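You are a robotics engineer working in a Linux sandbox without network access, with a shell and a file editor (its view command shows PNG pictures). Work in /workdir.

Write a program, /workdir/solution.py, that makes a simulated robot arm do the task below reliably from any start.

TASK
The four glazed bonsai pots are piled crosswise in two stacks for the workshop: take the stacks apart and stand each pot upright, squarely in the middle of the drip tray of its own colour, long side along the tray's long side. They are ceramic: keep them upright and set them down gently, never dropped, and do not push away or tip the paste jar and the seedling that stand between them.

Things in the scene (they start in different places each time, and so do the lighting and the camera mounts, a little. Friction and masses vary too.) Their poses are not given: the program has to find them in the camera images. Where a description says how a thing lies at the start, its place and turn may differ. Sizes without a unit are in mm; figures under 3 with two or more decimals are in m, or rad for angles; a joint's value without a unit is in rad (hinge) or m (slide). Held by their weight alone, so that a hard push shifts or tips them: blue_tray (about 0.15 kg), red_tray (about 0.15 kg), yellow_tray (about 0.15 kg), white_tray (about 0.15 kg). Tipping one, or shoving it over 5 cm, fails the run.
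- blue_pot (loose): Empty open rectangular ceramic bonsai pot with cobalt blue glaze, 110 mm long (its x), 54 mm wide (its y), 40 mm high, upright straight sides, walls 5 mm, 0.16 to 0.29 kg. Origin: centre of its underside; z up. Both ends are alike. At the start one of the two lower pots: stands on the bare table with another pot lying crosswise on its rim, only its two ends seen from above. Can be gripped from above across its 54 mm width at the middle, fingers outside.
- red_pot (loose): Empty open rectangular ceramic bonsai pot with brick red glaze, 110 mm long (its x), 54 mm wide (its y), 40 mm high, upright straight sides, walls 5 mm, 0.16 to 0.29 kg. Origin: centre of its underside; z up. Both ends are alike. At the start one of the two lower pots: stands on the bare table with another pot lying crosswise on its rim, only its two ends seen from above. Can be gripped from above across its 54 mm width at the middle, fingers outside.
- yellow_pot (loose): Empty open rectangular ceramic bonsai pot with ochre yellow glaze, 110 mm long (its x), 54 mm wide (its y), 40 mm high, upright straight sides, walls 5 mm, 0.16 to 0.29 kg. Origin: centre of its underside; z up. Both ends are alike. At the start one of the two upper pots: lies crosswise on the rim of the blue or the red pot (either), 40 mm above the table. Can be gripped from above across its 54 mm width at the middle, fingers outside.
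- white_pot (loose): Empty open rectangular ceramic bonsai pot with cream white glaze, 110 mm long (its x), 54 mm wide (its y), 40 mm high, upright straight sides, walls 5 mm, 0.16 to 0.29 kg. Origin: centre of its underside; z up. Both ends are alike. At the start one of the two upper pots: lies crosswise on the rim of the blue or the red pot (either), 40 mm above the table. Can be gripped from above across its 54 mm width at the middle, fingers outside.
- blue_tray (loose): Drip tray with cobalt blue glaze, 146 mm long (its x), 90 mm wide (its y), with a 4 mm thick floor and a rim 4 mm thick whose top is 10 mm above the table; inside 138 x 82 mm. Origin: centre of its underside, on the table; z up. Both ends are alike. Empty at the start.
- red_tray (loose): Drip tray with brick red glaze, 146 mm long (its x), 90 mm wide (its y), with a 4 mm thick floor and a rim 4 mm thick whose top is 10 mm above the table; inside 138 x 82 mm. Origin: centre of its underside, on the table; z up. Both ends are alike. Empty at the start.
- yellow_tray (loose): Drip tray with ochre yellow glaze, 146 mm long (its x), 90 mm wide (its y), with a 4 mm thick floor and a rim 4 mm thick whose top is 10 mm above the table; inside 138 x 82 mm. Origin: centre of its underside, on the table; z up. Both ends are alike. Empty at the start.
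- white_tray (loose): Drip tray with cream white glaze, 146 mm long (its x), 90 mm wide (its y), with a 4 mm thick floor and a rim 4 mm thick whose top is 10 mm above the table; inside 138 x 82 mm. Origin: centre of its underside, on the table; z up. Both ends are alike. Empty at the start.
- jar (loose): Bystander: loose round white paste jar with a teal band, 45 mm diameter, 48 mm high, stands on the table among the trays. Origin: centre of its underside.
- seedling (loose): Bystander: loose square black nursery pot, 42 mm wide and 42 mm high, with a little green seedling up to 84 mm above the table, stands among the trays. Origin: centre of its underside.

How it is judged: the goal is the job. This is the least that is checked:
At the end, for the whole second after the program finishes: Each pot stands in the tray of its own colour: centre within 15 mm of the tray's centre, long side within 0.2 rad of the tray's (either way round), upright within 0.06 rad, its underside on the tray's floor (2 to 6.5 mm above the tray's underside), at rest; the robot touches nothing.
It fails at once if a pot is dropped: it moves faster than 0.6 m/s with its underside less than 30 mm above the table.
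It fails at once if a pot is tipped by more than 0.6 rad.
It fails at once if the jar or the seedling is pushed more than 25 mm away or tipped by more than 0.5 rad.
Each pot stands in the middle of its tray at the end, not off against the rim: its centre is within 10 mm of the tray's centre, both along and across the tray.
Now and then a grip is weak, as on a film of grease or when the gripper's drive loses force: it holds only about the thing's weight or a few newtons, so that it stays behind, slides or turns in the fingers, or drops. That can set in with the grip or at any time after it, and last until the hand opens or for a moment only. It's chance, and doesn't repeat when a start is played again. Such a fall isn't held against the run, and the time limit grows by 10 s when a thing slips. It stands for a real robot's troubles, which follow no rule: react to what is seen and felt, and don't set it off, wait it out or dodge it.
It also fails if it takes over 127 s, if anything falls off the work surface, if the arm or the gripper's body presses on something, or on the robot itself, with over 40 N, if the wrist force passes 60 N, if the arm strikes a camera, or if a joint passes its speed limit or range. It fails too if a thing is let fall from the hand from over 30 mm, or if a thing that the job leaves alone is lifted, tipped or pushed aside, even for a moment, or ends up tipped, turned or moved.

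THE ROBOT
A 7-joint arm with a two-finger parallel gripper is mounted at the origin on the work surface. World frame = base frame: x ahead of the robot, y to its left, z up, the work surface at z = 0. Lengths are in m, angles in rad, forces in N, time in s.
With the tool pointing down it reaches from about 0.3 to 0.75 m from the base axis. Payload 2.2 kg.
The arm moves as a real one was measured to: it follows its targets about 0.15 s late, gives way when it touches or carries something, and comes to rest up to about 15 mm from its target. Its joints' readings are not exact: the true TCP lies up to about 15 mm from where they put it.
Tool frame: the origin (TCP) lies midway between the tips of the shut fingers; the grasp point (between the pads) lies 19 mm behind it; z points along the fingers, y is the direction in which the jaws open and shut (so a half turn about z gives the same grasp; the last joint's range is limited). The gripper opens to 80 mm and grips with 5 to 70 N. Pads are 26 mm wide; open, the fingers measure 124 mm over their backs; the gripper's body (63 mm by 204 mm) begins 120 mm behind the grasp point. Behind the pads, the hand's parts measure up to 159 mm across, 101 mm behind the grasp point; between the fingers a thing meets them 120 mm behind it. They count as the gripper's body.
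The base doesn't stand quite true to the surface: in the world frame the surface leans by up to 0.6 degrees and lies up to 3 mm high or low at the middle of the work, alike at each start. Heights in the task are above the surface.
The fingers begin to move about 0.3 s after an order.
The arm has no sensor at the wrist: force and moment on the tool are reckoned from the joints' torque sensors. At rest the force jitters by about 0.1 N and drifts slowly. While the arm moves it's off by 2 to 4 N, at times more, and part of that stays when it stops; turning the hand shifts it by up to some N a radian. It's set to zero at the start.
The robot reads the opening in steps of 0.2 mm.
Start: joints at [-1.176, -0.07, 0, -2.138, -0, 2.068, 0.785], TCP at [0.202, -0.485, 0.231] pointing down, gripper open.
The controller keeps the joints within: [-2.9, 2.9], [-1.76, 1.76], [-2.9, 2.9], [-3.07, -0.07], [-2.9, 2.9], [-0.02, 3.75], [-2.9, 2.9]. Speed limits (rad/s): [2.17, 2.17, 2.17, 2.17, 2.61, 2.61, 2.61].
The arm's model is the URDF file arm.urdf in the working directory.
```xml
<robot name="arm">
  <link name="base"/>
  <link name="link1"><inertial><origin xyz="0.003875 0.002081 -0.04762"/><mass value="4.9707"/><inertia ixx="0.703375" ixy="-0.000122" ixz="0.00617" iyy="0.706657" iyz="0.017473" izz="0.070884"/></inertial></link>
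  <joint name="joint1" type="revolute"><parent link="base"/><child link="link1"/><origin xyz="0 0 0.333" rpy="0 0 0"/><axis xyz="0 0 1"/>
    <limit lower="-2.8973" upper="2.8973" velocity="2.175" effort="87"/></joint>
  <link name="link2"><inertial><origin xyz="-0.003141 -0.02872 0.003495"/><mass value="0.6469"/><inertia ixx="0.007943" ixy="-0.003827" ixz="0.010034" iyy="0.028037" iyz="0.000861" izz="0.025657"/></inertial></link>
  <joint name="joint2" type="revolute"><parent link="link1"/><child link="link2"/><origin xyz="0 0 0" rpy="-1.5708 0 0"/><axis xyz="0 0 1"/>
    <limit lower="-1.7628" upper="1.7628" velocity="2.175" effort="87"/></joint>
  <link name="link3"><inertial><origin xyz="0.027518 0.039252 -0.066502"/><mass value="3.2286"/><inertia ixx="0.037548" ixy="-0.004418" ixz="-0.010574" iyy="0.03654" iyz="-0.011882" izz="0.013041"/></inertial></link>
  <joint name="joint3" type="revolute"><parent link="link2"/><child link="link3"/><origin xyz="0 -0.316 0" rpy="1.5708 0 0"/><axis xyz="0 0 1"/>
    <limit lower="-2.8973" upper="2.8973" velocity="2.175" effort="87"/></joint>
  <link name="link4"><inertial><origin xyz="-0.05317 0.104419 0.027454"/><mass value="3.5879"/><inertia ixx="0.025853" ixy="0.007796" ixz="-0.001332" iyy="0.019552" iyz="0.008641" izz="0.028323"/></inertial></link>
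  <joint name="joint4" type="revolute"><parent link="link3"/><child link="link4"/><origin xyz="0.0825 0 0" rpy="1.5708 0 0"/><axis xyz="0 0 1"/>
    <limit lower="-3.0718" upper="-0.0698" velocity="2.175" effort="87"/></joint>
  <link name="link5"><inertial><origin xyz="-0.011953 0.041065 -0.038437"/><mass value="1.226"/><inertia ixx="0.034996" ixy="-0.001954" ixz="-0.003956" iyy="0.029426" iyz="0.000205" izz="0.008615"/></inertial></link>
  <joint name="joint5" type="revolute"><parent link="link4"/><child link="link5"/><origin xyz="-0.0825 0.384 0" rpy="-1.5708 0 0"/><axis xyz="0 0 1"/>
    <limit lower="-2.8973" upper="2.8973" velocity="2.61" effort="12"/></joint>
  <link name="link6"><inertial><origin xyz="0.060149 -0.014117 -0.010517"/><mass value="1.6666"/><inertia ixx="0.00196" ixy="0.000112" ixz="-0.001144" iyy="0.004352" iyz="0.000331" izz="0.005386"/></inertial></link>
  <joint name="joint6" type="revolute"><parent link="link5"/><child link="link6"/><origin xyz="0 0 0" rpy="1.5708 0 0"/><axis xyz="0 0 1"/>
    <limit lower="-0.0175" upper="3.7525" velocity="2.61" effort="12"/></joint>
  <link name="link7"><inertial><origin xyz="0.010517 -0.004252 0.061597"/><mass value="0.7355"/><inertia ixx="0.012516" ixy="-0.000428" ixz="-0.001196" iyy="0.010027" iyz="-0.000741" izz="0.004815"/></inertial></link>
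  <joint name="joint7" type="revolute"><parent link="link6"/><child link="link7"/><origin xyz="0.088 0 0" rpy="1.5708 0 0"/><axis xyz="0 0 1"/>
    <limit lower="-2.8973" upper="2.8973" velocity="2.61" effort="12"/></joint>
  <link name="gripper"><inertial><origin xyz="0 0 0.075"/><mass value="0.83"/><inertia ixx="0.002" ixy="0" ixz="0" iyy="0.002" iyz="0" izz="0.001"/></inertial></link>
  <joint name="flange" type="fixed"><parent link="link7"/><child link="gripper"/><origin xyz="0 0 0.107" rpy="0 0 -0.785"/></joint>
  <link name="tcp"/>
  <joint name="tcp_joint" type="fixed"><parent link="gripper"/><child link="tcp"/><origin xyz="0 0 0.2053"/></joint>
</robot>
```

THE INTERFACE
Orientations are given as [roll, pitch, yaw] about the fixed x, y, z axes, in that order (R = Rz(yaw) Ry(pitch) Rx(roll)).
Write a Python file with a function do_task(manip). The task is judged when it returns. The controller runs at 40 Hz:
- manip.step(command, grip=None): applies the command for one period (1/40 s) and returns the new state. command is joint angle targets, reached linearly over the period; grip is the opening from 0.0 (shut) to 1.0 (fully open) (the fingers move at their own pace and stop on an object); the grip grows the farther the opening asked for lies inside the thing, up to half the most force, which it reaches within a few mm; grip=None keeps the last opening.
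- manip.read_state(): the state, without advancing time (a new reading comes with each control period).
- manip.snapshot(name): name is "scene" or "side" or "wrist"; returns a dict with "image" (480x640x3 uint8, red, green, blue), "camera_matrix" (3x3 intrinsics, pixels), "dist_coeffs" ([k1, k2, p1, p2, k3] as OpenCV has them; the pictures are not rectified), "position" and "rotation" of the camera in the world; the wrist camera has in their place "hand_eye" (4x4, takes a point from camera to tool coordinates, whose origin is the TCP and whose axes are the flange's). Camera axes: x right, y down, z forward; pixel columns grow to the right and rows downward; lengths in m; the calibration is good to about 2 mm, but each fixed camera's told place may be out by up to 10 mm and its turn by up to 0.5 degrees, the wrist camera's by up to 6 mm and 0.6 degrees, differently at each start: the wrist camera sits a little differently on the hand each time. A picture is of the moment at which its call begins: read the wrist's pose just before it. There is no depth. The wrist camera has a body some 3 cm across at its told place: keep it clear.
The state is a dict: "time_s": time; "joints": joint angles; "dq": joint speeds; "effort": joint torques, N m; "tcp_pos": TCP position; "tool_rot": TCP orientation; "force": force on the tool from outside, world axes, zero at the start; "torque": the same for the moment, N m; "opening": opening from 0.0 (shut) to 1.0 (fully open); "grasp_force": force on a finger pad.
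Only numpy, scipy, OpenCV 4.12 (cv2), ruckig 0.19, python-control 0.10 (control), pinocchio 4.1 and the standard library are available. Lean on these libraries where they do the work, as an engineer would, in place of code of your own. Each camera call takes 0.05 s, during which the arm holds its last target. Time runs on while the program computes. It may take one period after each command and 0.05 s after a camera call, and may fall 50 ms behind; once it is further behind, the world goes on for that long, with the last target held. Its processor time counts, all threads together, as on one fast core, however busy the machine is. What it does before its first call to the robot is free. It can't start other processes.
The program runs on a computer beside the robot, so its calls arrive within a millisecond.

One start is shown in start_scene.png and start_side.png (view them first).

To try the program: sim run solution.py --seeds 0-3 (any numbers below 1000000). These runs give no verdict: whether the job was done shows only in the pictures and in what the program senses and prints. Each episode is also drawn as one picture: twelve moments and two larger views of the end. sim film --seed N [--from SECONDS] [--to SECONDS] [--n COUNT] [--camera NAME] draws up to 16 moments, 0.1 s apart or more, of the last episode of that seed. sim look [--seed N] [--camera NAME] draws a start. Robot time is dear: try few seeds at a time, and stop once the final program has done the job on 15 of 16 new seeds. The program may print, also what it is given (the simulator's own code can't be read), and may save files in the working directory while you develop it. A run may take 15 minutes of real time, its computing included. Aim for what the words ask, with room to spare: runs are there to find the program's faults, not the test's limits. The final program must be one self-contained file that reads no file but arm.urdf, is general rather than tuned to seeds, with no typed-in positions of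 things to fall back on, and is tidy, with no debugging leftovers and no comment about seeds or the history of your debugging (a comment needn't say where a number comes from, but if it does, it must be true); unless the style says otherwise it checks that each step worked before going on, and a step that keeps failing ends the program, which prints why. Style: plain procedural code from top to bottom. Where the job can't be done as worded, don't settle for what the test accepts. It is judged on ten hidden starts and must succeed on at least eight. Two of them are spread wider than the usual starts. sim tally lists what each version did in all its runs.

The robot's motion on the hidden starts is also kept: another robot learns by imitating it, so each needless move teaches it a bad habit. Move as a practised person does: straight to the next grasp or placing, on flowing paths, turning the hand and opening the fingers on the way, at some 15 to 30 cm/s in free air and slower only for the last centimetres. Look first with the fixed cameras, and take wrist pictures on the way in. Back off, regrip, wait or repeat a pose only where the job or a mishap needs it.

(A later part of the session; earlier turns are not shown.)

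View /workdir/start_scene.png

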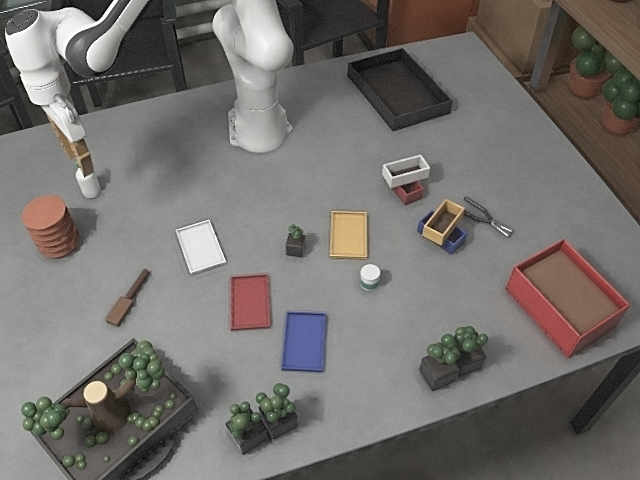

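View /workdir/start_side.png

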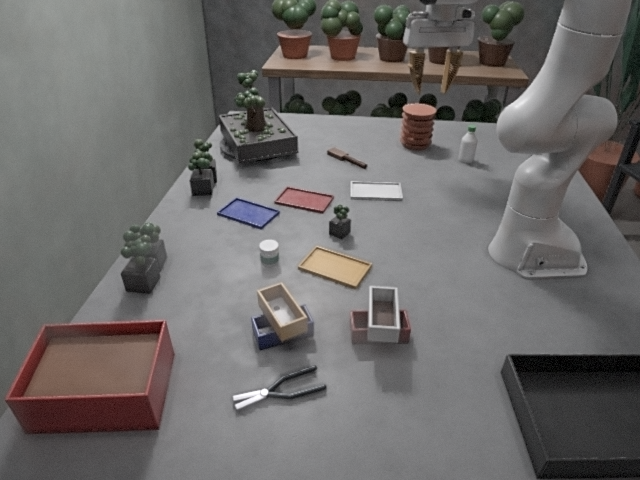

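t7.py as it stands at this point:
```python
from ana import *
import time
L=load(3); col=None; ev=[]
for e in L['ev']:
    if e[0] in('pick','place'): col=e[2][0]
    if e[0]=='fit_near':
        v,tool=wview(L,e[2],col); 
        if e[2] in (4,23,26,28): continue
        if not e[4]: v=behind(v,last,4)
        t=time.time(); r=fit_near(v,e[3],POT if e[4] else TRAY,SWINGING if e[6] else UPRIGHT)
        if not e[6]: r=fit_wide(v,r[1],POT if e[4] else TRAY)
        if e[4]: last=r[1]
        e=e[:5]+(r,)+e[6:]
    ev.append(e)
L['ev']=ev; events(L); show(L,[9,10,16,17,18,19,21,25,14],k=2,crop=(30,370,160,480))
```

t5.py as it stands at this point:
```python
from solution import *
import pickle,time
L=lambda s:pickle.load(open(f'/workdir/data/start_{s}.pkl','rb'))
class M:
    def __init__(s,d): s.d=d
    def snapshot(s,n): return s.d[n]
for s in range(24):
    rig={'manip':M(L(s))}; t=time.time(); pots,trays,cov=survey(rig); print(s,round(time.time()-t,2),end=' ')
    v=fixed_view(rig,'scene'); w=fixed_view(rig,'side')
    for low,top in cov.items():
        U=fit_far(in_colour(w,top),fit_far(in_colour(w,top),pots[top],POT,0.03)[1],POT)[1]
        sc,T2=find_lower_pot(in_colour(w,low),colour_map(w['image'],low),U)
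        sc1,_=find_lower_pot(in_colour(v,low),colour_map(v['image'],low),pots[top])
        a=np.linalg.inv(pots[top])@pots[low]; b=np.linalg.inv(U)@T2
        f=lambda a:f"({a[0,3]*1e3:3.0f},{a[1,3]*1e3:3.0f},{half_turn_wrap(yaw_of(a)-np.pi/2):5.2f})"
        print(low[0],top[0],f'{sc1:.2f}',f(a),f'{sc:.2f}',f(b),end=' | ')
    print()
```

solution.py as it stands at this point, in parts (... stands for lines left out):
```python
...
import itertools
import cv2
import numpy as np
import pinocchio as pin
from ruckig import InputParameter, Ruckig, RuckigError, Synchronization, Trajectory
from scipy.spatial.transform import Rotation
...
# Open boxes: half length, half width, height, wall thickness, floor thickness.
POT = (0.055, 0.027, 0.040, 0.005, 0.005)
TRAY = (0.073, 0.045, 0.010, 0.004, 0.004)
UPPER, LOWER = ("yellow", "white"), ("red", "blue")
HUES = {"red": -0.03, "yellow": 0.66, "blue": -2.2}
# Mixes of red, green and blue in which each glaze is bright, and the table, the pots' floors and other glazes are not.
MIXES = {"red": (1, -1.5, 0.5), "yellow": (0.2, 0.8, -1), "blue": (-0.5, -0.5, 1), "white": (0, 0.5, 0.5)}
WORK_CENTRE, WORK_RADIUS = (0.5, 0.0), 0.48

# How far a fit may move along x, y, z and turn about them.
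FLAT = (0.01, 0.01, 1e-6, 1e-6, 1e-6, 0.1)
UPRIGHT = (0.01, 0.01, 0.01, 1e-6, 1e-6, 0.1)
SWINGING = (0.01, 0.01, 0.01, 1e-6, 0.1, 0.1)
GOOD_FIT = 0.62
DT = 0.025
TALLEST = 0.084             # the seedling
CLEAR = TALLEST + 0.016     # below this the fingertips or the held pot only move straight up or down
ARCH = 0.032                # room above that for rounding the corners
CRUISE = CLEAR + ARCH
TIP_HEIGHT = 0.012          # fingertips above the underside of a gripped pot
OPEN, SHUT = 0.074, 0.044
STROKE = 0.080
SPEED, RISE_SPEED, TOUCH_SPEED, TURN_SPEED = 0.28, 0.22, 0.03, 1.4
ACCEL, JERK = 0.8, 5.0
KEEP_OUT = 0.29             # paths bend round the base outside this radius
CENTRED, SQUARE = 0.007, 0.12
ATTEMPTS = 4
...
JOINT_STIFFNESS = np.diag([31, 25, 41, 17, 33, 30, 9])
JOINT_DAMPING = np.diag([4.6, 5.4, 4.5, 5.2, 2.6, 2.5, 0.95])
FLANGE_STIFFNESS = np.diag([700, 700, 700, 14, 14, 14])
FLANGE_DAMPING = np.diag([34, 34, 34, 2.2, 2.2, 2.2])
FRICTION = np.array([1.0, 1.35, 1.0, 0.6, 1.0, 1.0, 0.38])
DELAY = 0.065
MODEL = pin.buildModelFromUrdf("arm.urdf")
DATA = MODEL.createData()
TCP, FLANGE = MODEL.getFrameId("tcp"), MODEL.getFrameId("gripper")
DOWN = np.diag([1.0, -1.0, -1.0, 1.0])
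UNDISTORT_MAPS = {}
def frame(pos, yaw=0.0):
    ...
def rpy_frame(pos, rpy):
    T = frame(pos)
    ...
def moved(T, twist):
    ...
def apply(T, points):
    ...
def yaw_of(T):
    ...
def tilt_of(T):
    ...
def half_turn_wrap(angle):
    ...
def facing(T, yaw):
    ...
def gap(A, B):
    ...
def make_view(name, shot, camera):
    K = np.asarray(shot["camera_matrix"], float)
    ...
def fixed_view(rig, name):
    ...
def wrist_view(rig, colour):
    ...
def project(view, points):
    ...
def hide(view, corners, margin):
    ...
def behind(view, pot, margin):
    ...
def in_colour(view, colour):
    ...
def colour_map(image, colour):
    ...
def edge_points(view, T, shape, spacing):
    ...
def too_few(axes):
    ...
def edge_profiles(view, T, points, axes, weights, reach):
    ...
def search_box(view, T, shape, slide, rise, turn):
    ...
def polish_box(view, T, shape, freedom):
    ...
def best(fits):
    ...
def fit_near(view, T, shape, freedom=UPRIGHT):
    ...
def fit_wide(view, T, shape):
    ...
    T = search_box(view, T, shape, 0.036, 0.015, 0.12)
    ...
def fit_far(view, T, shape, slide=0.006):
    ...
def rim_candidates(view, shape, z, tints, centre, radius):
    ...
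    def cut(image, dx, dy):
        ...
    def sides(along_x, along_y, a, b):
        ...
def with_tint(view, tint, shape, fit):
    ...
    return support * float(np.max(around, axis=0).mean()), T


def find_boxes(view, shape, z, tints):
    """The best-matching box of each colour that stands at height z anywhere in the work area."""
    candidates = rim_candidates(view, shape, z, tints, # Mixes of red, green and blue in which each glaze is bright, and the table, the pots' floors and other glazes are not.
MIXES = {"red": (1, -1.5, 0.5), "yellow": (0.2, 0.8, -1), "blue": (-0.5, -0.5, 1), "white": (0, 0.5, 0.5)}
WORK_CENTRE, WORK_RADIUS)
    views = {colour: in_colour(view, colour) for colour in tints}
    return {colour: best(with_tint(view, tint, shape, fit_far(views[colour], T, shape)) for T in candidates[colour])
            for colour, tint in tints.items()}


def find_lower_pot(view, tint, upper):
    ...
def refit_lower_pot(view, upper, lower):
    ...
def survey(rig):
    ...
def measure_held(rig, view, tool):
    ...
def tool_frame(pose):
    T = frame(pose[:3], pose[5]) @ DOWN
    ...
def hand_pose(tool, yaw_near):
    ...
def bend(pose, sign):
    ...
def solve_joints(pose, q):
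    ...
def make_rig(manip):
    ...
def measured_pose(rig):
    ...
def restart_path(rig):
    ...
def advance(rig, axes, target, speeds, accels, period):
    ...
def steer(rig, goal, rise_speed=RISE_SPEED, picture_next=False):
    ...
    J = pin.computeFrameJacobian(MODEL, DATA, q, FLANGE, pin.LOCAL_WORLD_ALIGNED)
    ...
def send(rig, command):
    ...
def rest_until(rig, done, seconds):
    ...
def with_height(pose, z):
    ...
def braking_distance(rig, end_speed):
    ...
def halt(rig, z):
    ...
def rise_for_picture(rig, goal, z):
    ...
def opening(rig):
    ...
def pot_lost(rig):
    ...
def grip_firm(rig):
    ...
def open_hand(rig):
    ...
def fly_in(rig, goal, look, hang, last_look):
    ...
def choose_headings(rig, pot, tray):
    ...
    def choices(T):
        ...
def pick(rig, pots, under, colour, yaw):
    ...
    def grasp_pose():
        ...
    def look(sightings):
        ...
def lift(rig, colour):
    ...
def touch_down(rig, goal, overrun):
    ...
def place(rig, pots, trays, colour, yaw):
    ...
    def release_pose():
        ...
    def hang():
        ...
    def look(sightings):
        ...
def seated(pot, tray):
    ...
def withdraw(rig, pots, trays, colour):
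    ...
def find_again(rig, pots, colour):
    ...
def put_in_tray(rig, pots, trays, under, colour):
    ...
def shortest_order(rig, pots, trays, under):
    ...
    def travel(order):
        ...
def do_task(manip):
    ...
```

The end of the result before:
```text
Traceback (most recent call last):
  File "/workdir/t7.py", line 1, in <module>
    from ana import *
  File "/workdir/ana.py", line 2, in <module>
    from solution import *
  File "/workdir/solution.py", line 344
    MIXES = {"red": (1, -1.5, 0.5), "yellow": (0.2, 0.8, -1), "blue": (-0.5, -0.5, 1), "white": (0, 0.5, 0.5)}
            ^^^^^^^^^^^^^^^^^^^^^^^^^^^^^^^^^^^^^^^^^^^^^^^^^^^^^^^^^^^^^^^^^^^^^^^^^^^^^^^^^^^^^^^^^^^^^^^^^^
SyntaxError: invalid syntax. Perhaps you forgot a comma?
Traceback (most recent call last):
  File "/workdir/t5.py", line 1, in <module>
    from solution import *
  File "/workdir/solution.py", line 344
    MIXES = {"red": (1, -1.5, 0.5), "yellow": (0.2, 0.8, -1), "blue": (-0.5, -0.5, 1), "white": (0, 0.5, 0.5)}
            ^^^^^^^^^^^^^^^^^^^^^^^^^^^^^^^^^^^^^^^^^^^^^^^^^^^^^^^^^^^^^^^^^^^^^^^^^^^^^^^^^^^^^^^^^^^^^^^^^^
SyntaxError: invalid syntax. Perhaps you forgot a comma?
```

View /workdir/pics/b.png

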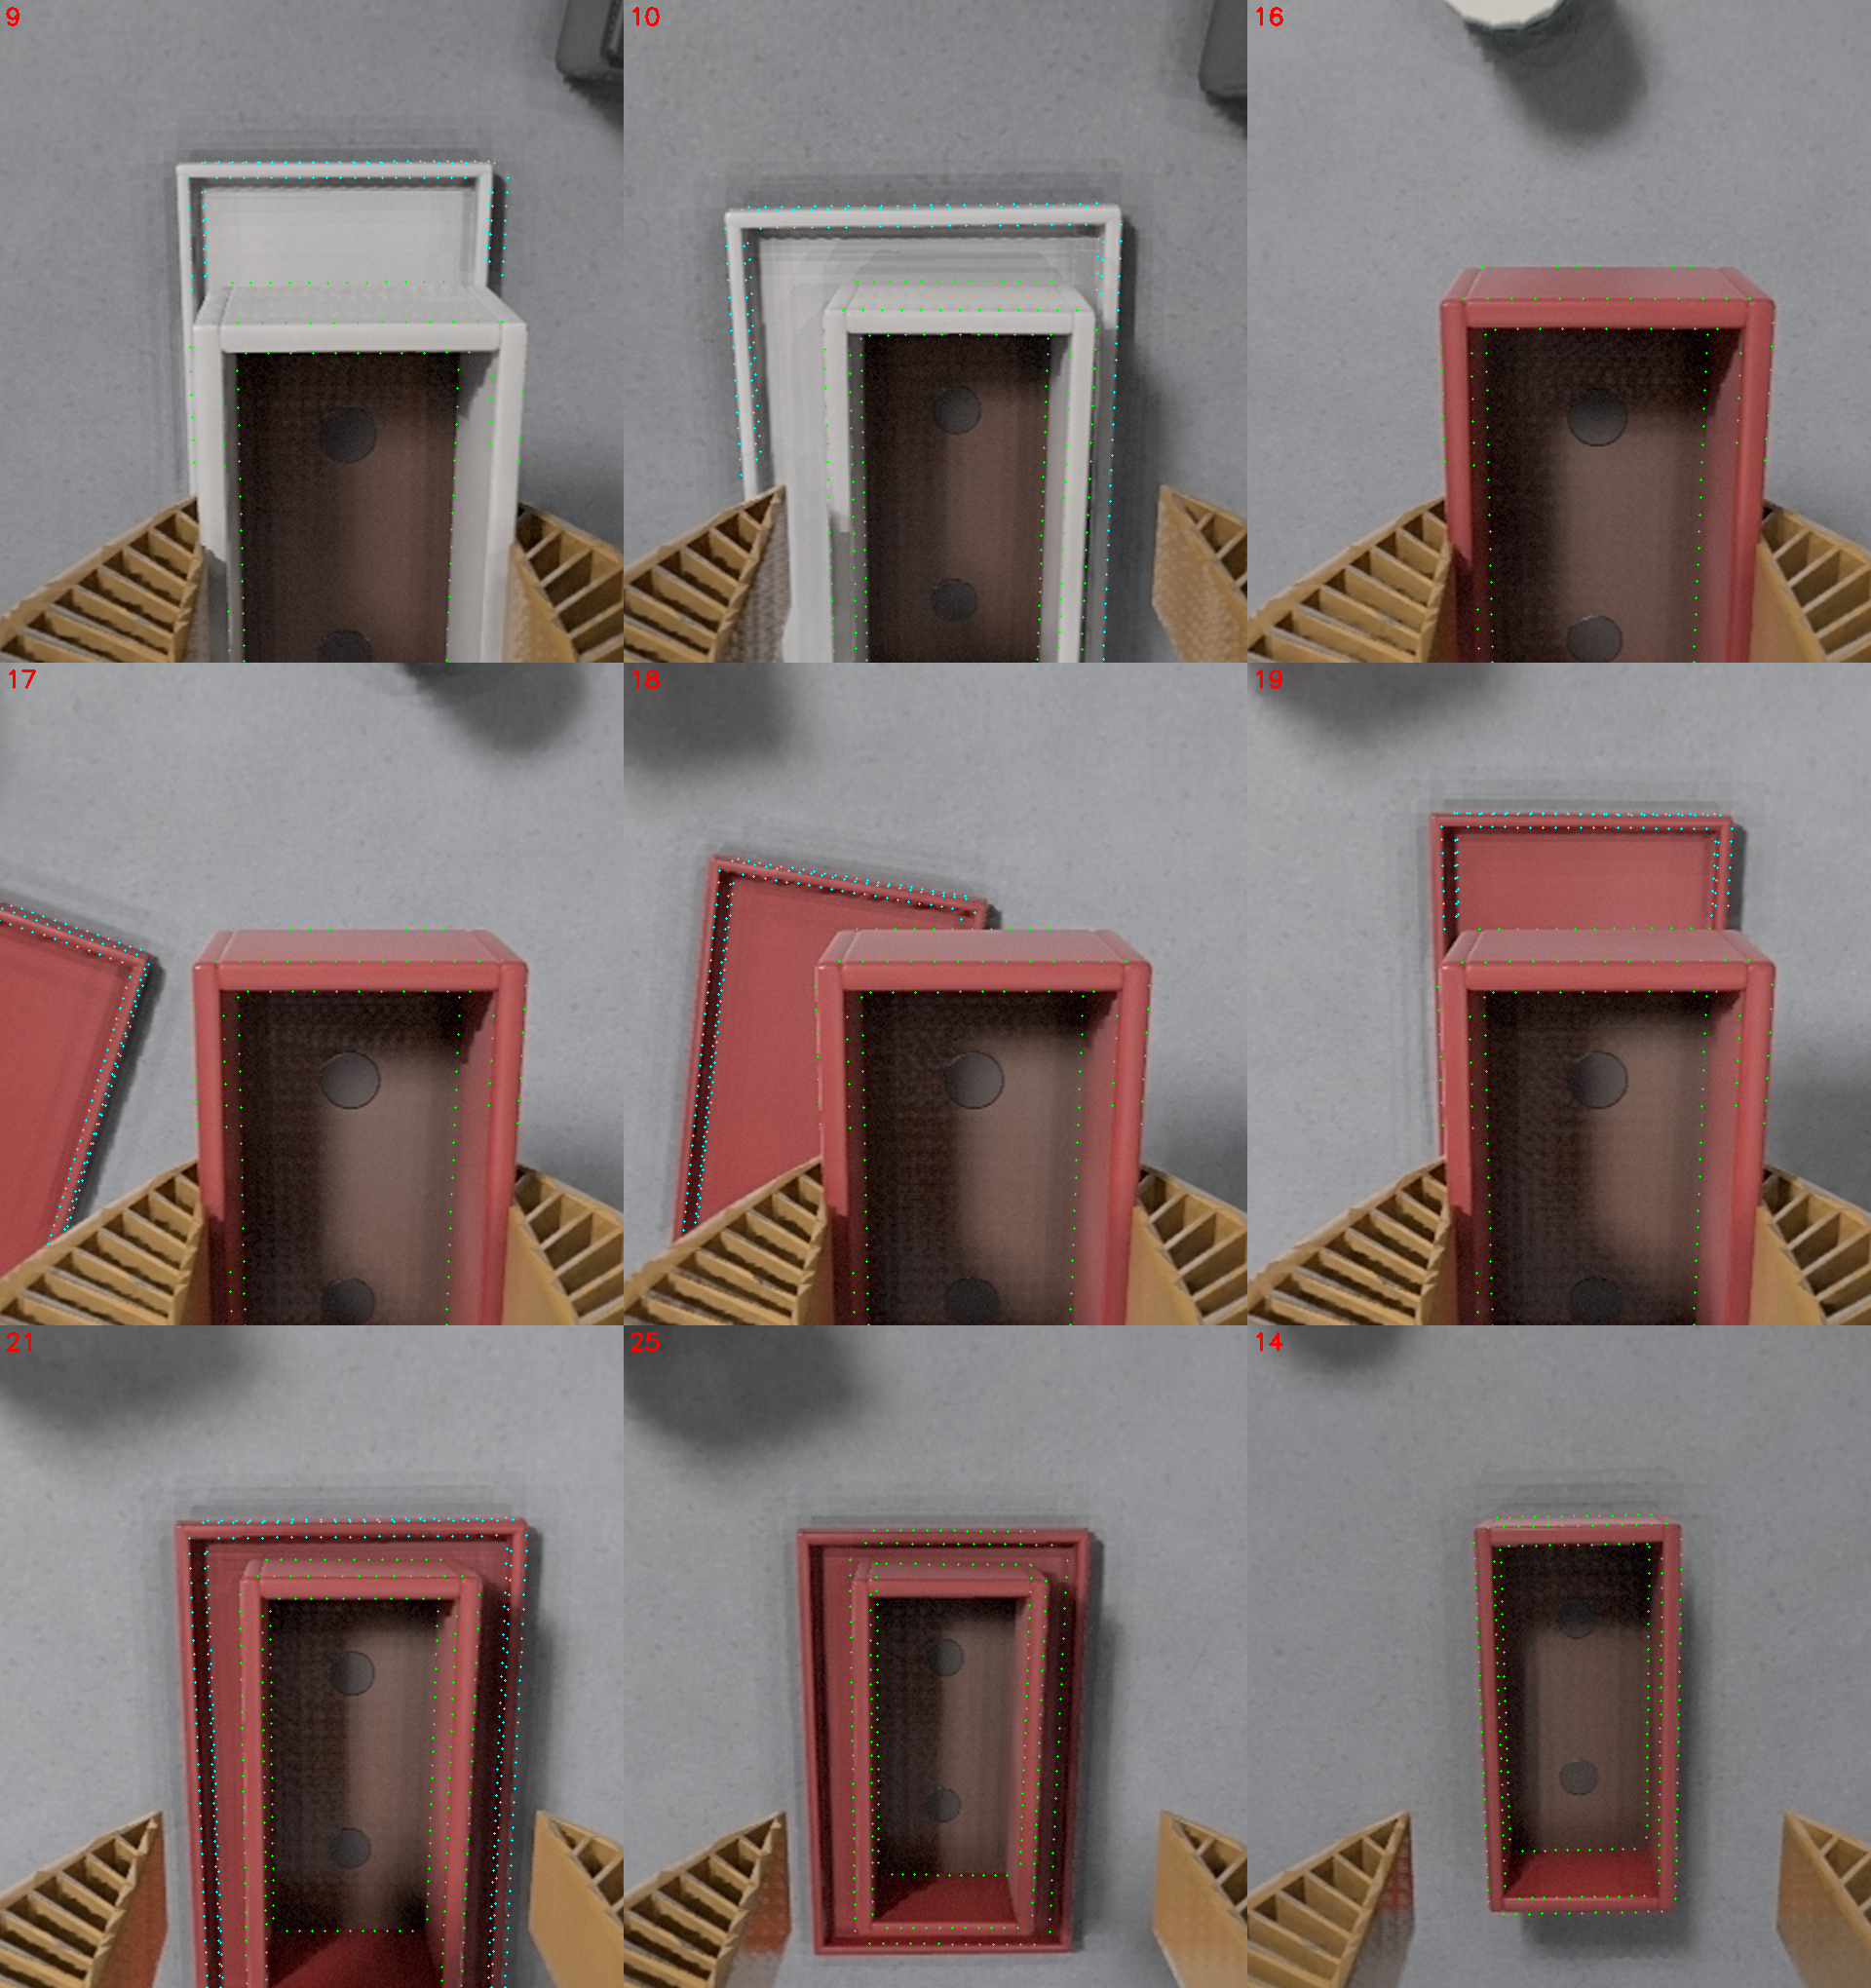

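```bash
cd /workdir; python - <<'E'
import re
s=open('solution.py').read()
i=s.index('tints, # Mixes'); j=s.index('WORK_CENTRE,',i)
s=s[:i]+'tints, '+s[j:]
open('solution.py','w').write(s)
E
python t7.py | grep -v wide; python t5.py
```

```text
make_rig 0 []
survey 0 []
pick 0 ['white']
   2.13 #1 pot  0.92 [449.4  11.1   7.9] -0.909 tcp [ 358.3 -201.6  138.8]
   2.43 #2 pot  0.92 [448.4 -10.5  34.5] -0.902 tcp [ 394.  -124.6  130.9]
   2.73 #3 pot  1.12 [450.5 -14.4  40.4] -0.901 tcp [424.8 -50.4 132.9]
lift 3.88 []
   4.26 #5 held 0.96 [-4.3  0.3 10.1] [ 0.  -0.2]
place 4.26 ['white']
   4.88 #6 held 0.91 [-4.8  0.2 11. ] [0.  0.1]
   4.88 #6 tray 0.00 [ 714.  -156.5  -11.9] 0.456 tcp [532.  -62.9 143.6]
   5.18 #7 held 0.90 [-4.6  0.3 10.8] [0. 0.]
   5.18 #7 tray 1.14 [ 710.4 -161.4    6.1] 0.390 tcp [606.3 -97.8 141.8]
   5.48 #8 held 0.89 [-4.6  0.2 10.7] [0.  0.1]
   5.48 #8 tray 1.14 [ 708.2 -165.4    5. ] 0.390 tcp [ 674.4 -133.8  145.1]
   5.78 #9 held 0.84 [-4.   0.1  9.8] [ 0.  -0.3]
   5.78 #9 tray 1.12 [ 706.6 -166.4    4.2] 0.389 tcp [ 710.  -165.7  116.7]
touch_down 5.93 []
open_hand 7.66 []
withdraw 8.13 ['white']
   8.58 #10 pot  0.78 [ 709.6 -170.3    8.6] 0.382 tcp [ 718.9 -169.2   54.8]
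   8.58 #10 tray 1.06 [ 706.5 -164.8    3.6] 0.391 tcp [ 718.9 -169.2   54.8]
pick 8.58 ['red']
   9.26 #11 pot  0.78 [438.8 -16.4 -11.4] 0.602 tcp [ 619.3 -112.4  131.7]
   9.56 #12 pot  0.83 [445.7 -15.5  -5.8] 0.609 tcp [548.6 -76.1 132. ]
   9.86 #13 pot  0.85 [449.4 -13.2  -0.6] 0.608 tcp [482.1 -43.3 131.8]
   10.16 #14 pot  0.82 [451.  -10.9   0.7] 0.612 tcp [445.  -15.9 114.7]
lift 11.11 []
   11.48 #15 held 0.66 [-1.3  0.3 11.3] [-0.   0.5]
place 11.48 ['red']
   12.21 #16 held 0.65 [-1.3  0.3 11.3] [0.  0.5]
   12.21 #16 tray 0.59 [357.  282.7  -5.3] -0.236 tcp [424.1  80.6 143.2]
   12.51 #17 held 0.69 [-1.4  0.4 11.3] [-0.   0.6]
   12.51 #17 tray 0.77 [361.3 284.   -1.9] -0.235 tcp [401.4 160.1 143.9]
   12.81 #18 held 0.57 [-1.4  0.5 11.7] [0.  0.5]
   12.81 #18 tray 0.90 [364.6 285.5   3.6] -0.237 tcp [380.2 238.7 145.5]
   13.11 #19 held 0.46 [ 0.9  0.2 10.3] [ 0.  -1.8]
   13.11 #19 tray 0.75 [364.  282.9 -25.7] -0.240 tcp [365.4 287.4 127.9]
touch_down 13.38 []
open_hand 13.78 []
withdraw 14.26 ['red']
   14.71 #20 pot  0.59 [370.9 286.6   6.2] -0.251 tcp [373.9 289.4  50.6]
   14.71 #20 tray 0.90 [363.4 289.    0.6] -0.238 tcp [373.9 289.4  50.6]
   14.83 #21 pot  0.59 [372.4 286.6  11.7] -0.251 tcp [373.1 288.8  81.7]
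   14.83 #21 tray 0.90 [364.3 288.5   0.7] -0.239 tcp [373.1 288.8  81.7]
   14.93 #22 pot  0.50 [368.6 286.9   8.3] -0.255 tcp [371.7 287.7 105.6]
   14.93 #22 tray 0.91 [365.  288.1   0.8] -0.240 tcp [371.7 287.7 105.6]
find_again 14.93 ['red']
pick 15.46 ['red']
   15.76 #24 pot  0.59 [374.2 284.7   4.8] -0.253 tcp [371.7 287.7 161.2]
   16.06 #25 pot  0.49 [386.2 285.1  38.5] -0.244 tcp [380.5 279.7 132.8]
lift 16.98 []
   18.31 #27 held 0.43 [-13.4  -0.1  35.9] [ 0.1 -6.7]
touch_down 18.31 []
open_hand 19.38 []
find_again 19.88 ['red']
0 0.96 y r 0.44 ( -1, -5,-0.02) 0.60 ( 24, 24,-0.08) | w b 1.01 (  5,  6, 0.15) 0.61 (  1,-12,-0.05) | 
1 0.93 y r 0.44 (  3, -0,-0.24) 0.30 ( -4,  5,-0.16) | w b 0.54 ( -1,  6, 0.40) 0.52 ( 13, 13, 0.40) | 
2 0.9 w r 0.34 (  3,  7, 0.12) 0.31 ( 17,  3,-0.21) | y b 0.70 ( -4,  7,-0.07) 0.16 ( 19,-10,-0.33) | 
3 0.92 w r 1.16 (  1, 10, 0.12) 0.26 (-15, 13, 0.09) | y b 0.34 ( -3,  3,-0.12) 0.56 (-20, -7,-0.11) | 
4 0.9 w r 0.19 (  3, -3, 0.13) 0.28 (-10,  2, 0.24) | y b 0.49 ( -0, -3, 0.07) 0.54 (-30,  3, 0.05) | 
5 0.87 w r 1.08 ( -8, -2,-0.13) 0.16 (  2, 21,-0.21) | y b 0.58 (  4,  3, 0.08) 0.28 (-17, 24, 0.39) | 
6 0.85 y r 0.46 ( -4,  0,-0.06) 0.20 (-15, 20,-0.42) | w b 0.70 ( -1, -3, 0.19) 0.19 (-12, 12,-0.60) | 
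7 0.85 y r 0.40 (  5,  3, 0.30) 0.36 (-30,  6, 0.39) | w b 0.37 ( -4, -0,-0.46) 0.15 (  9, 27,-0.40) | 
8 0.82 y r 0.43 ( -4, -4, 0.19) 0.28 (-35,-14,-0.39) | w b 0.34 (  3, -1,-0.30) 0.25 ( 21,-11, 0.32) | 
9 0.8 y r 0.60 (  2, -0,-0.14) 0.26 ( 22, -0,-0.11) | w b 0.32 ( -0,  7,-0.02) 0.27 ( 16,  4,-0.27) | 
Traceback (most recent call last):
  File "/workdir/t5.py", line 8, in <module>
    rig={'manip':M(L(s))}; t=time.time(); pots,trays,cov=survey(rig); print(s,round(time.time()-t,2),end=' ')
                                                         ~~~~~~^^^^^
  File "/workdir/solution.py", line 379, in survey
    raise RuntimeError(f"the scene camera does not show the {colour} {kind}")
RuntimeError: the scene camera does not show the blue pot
```

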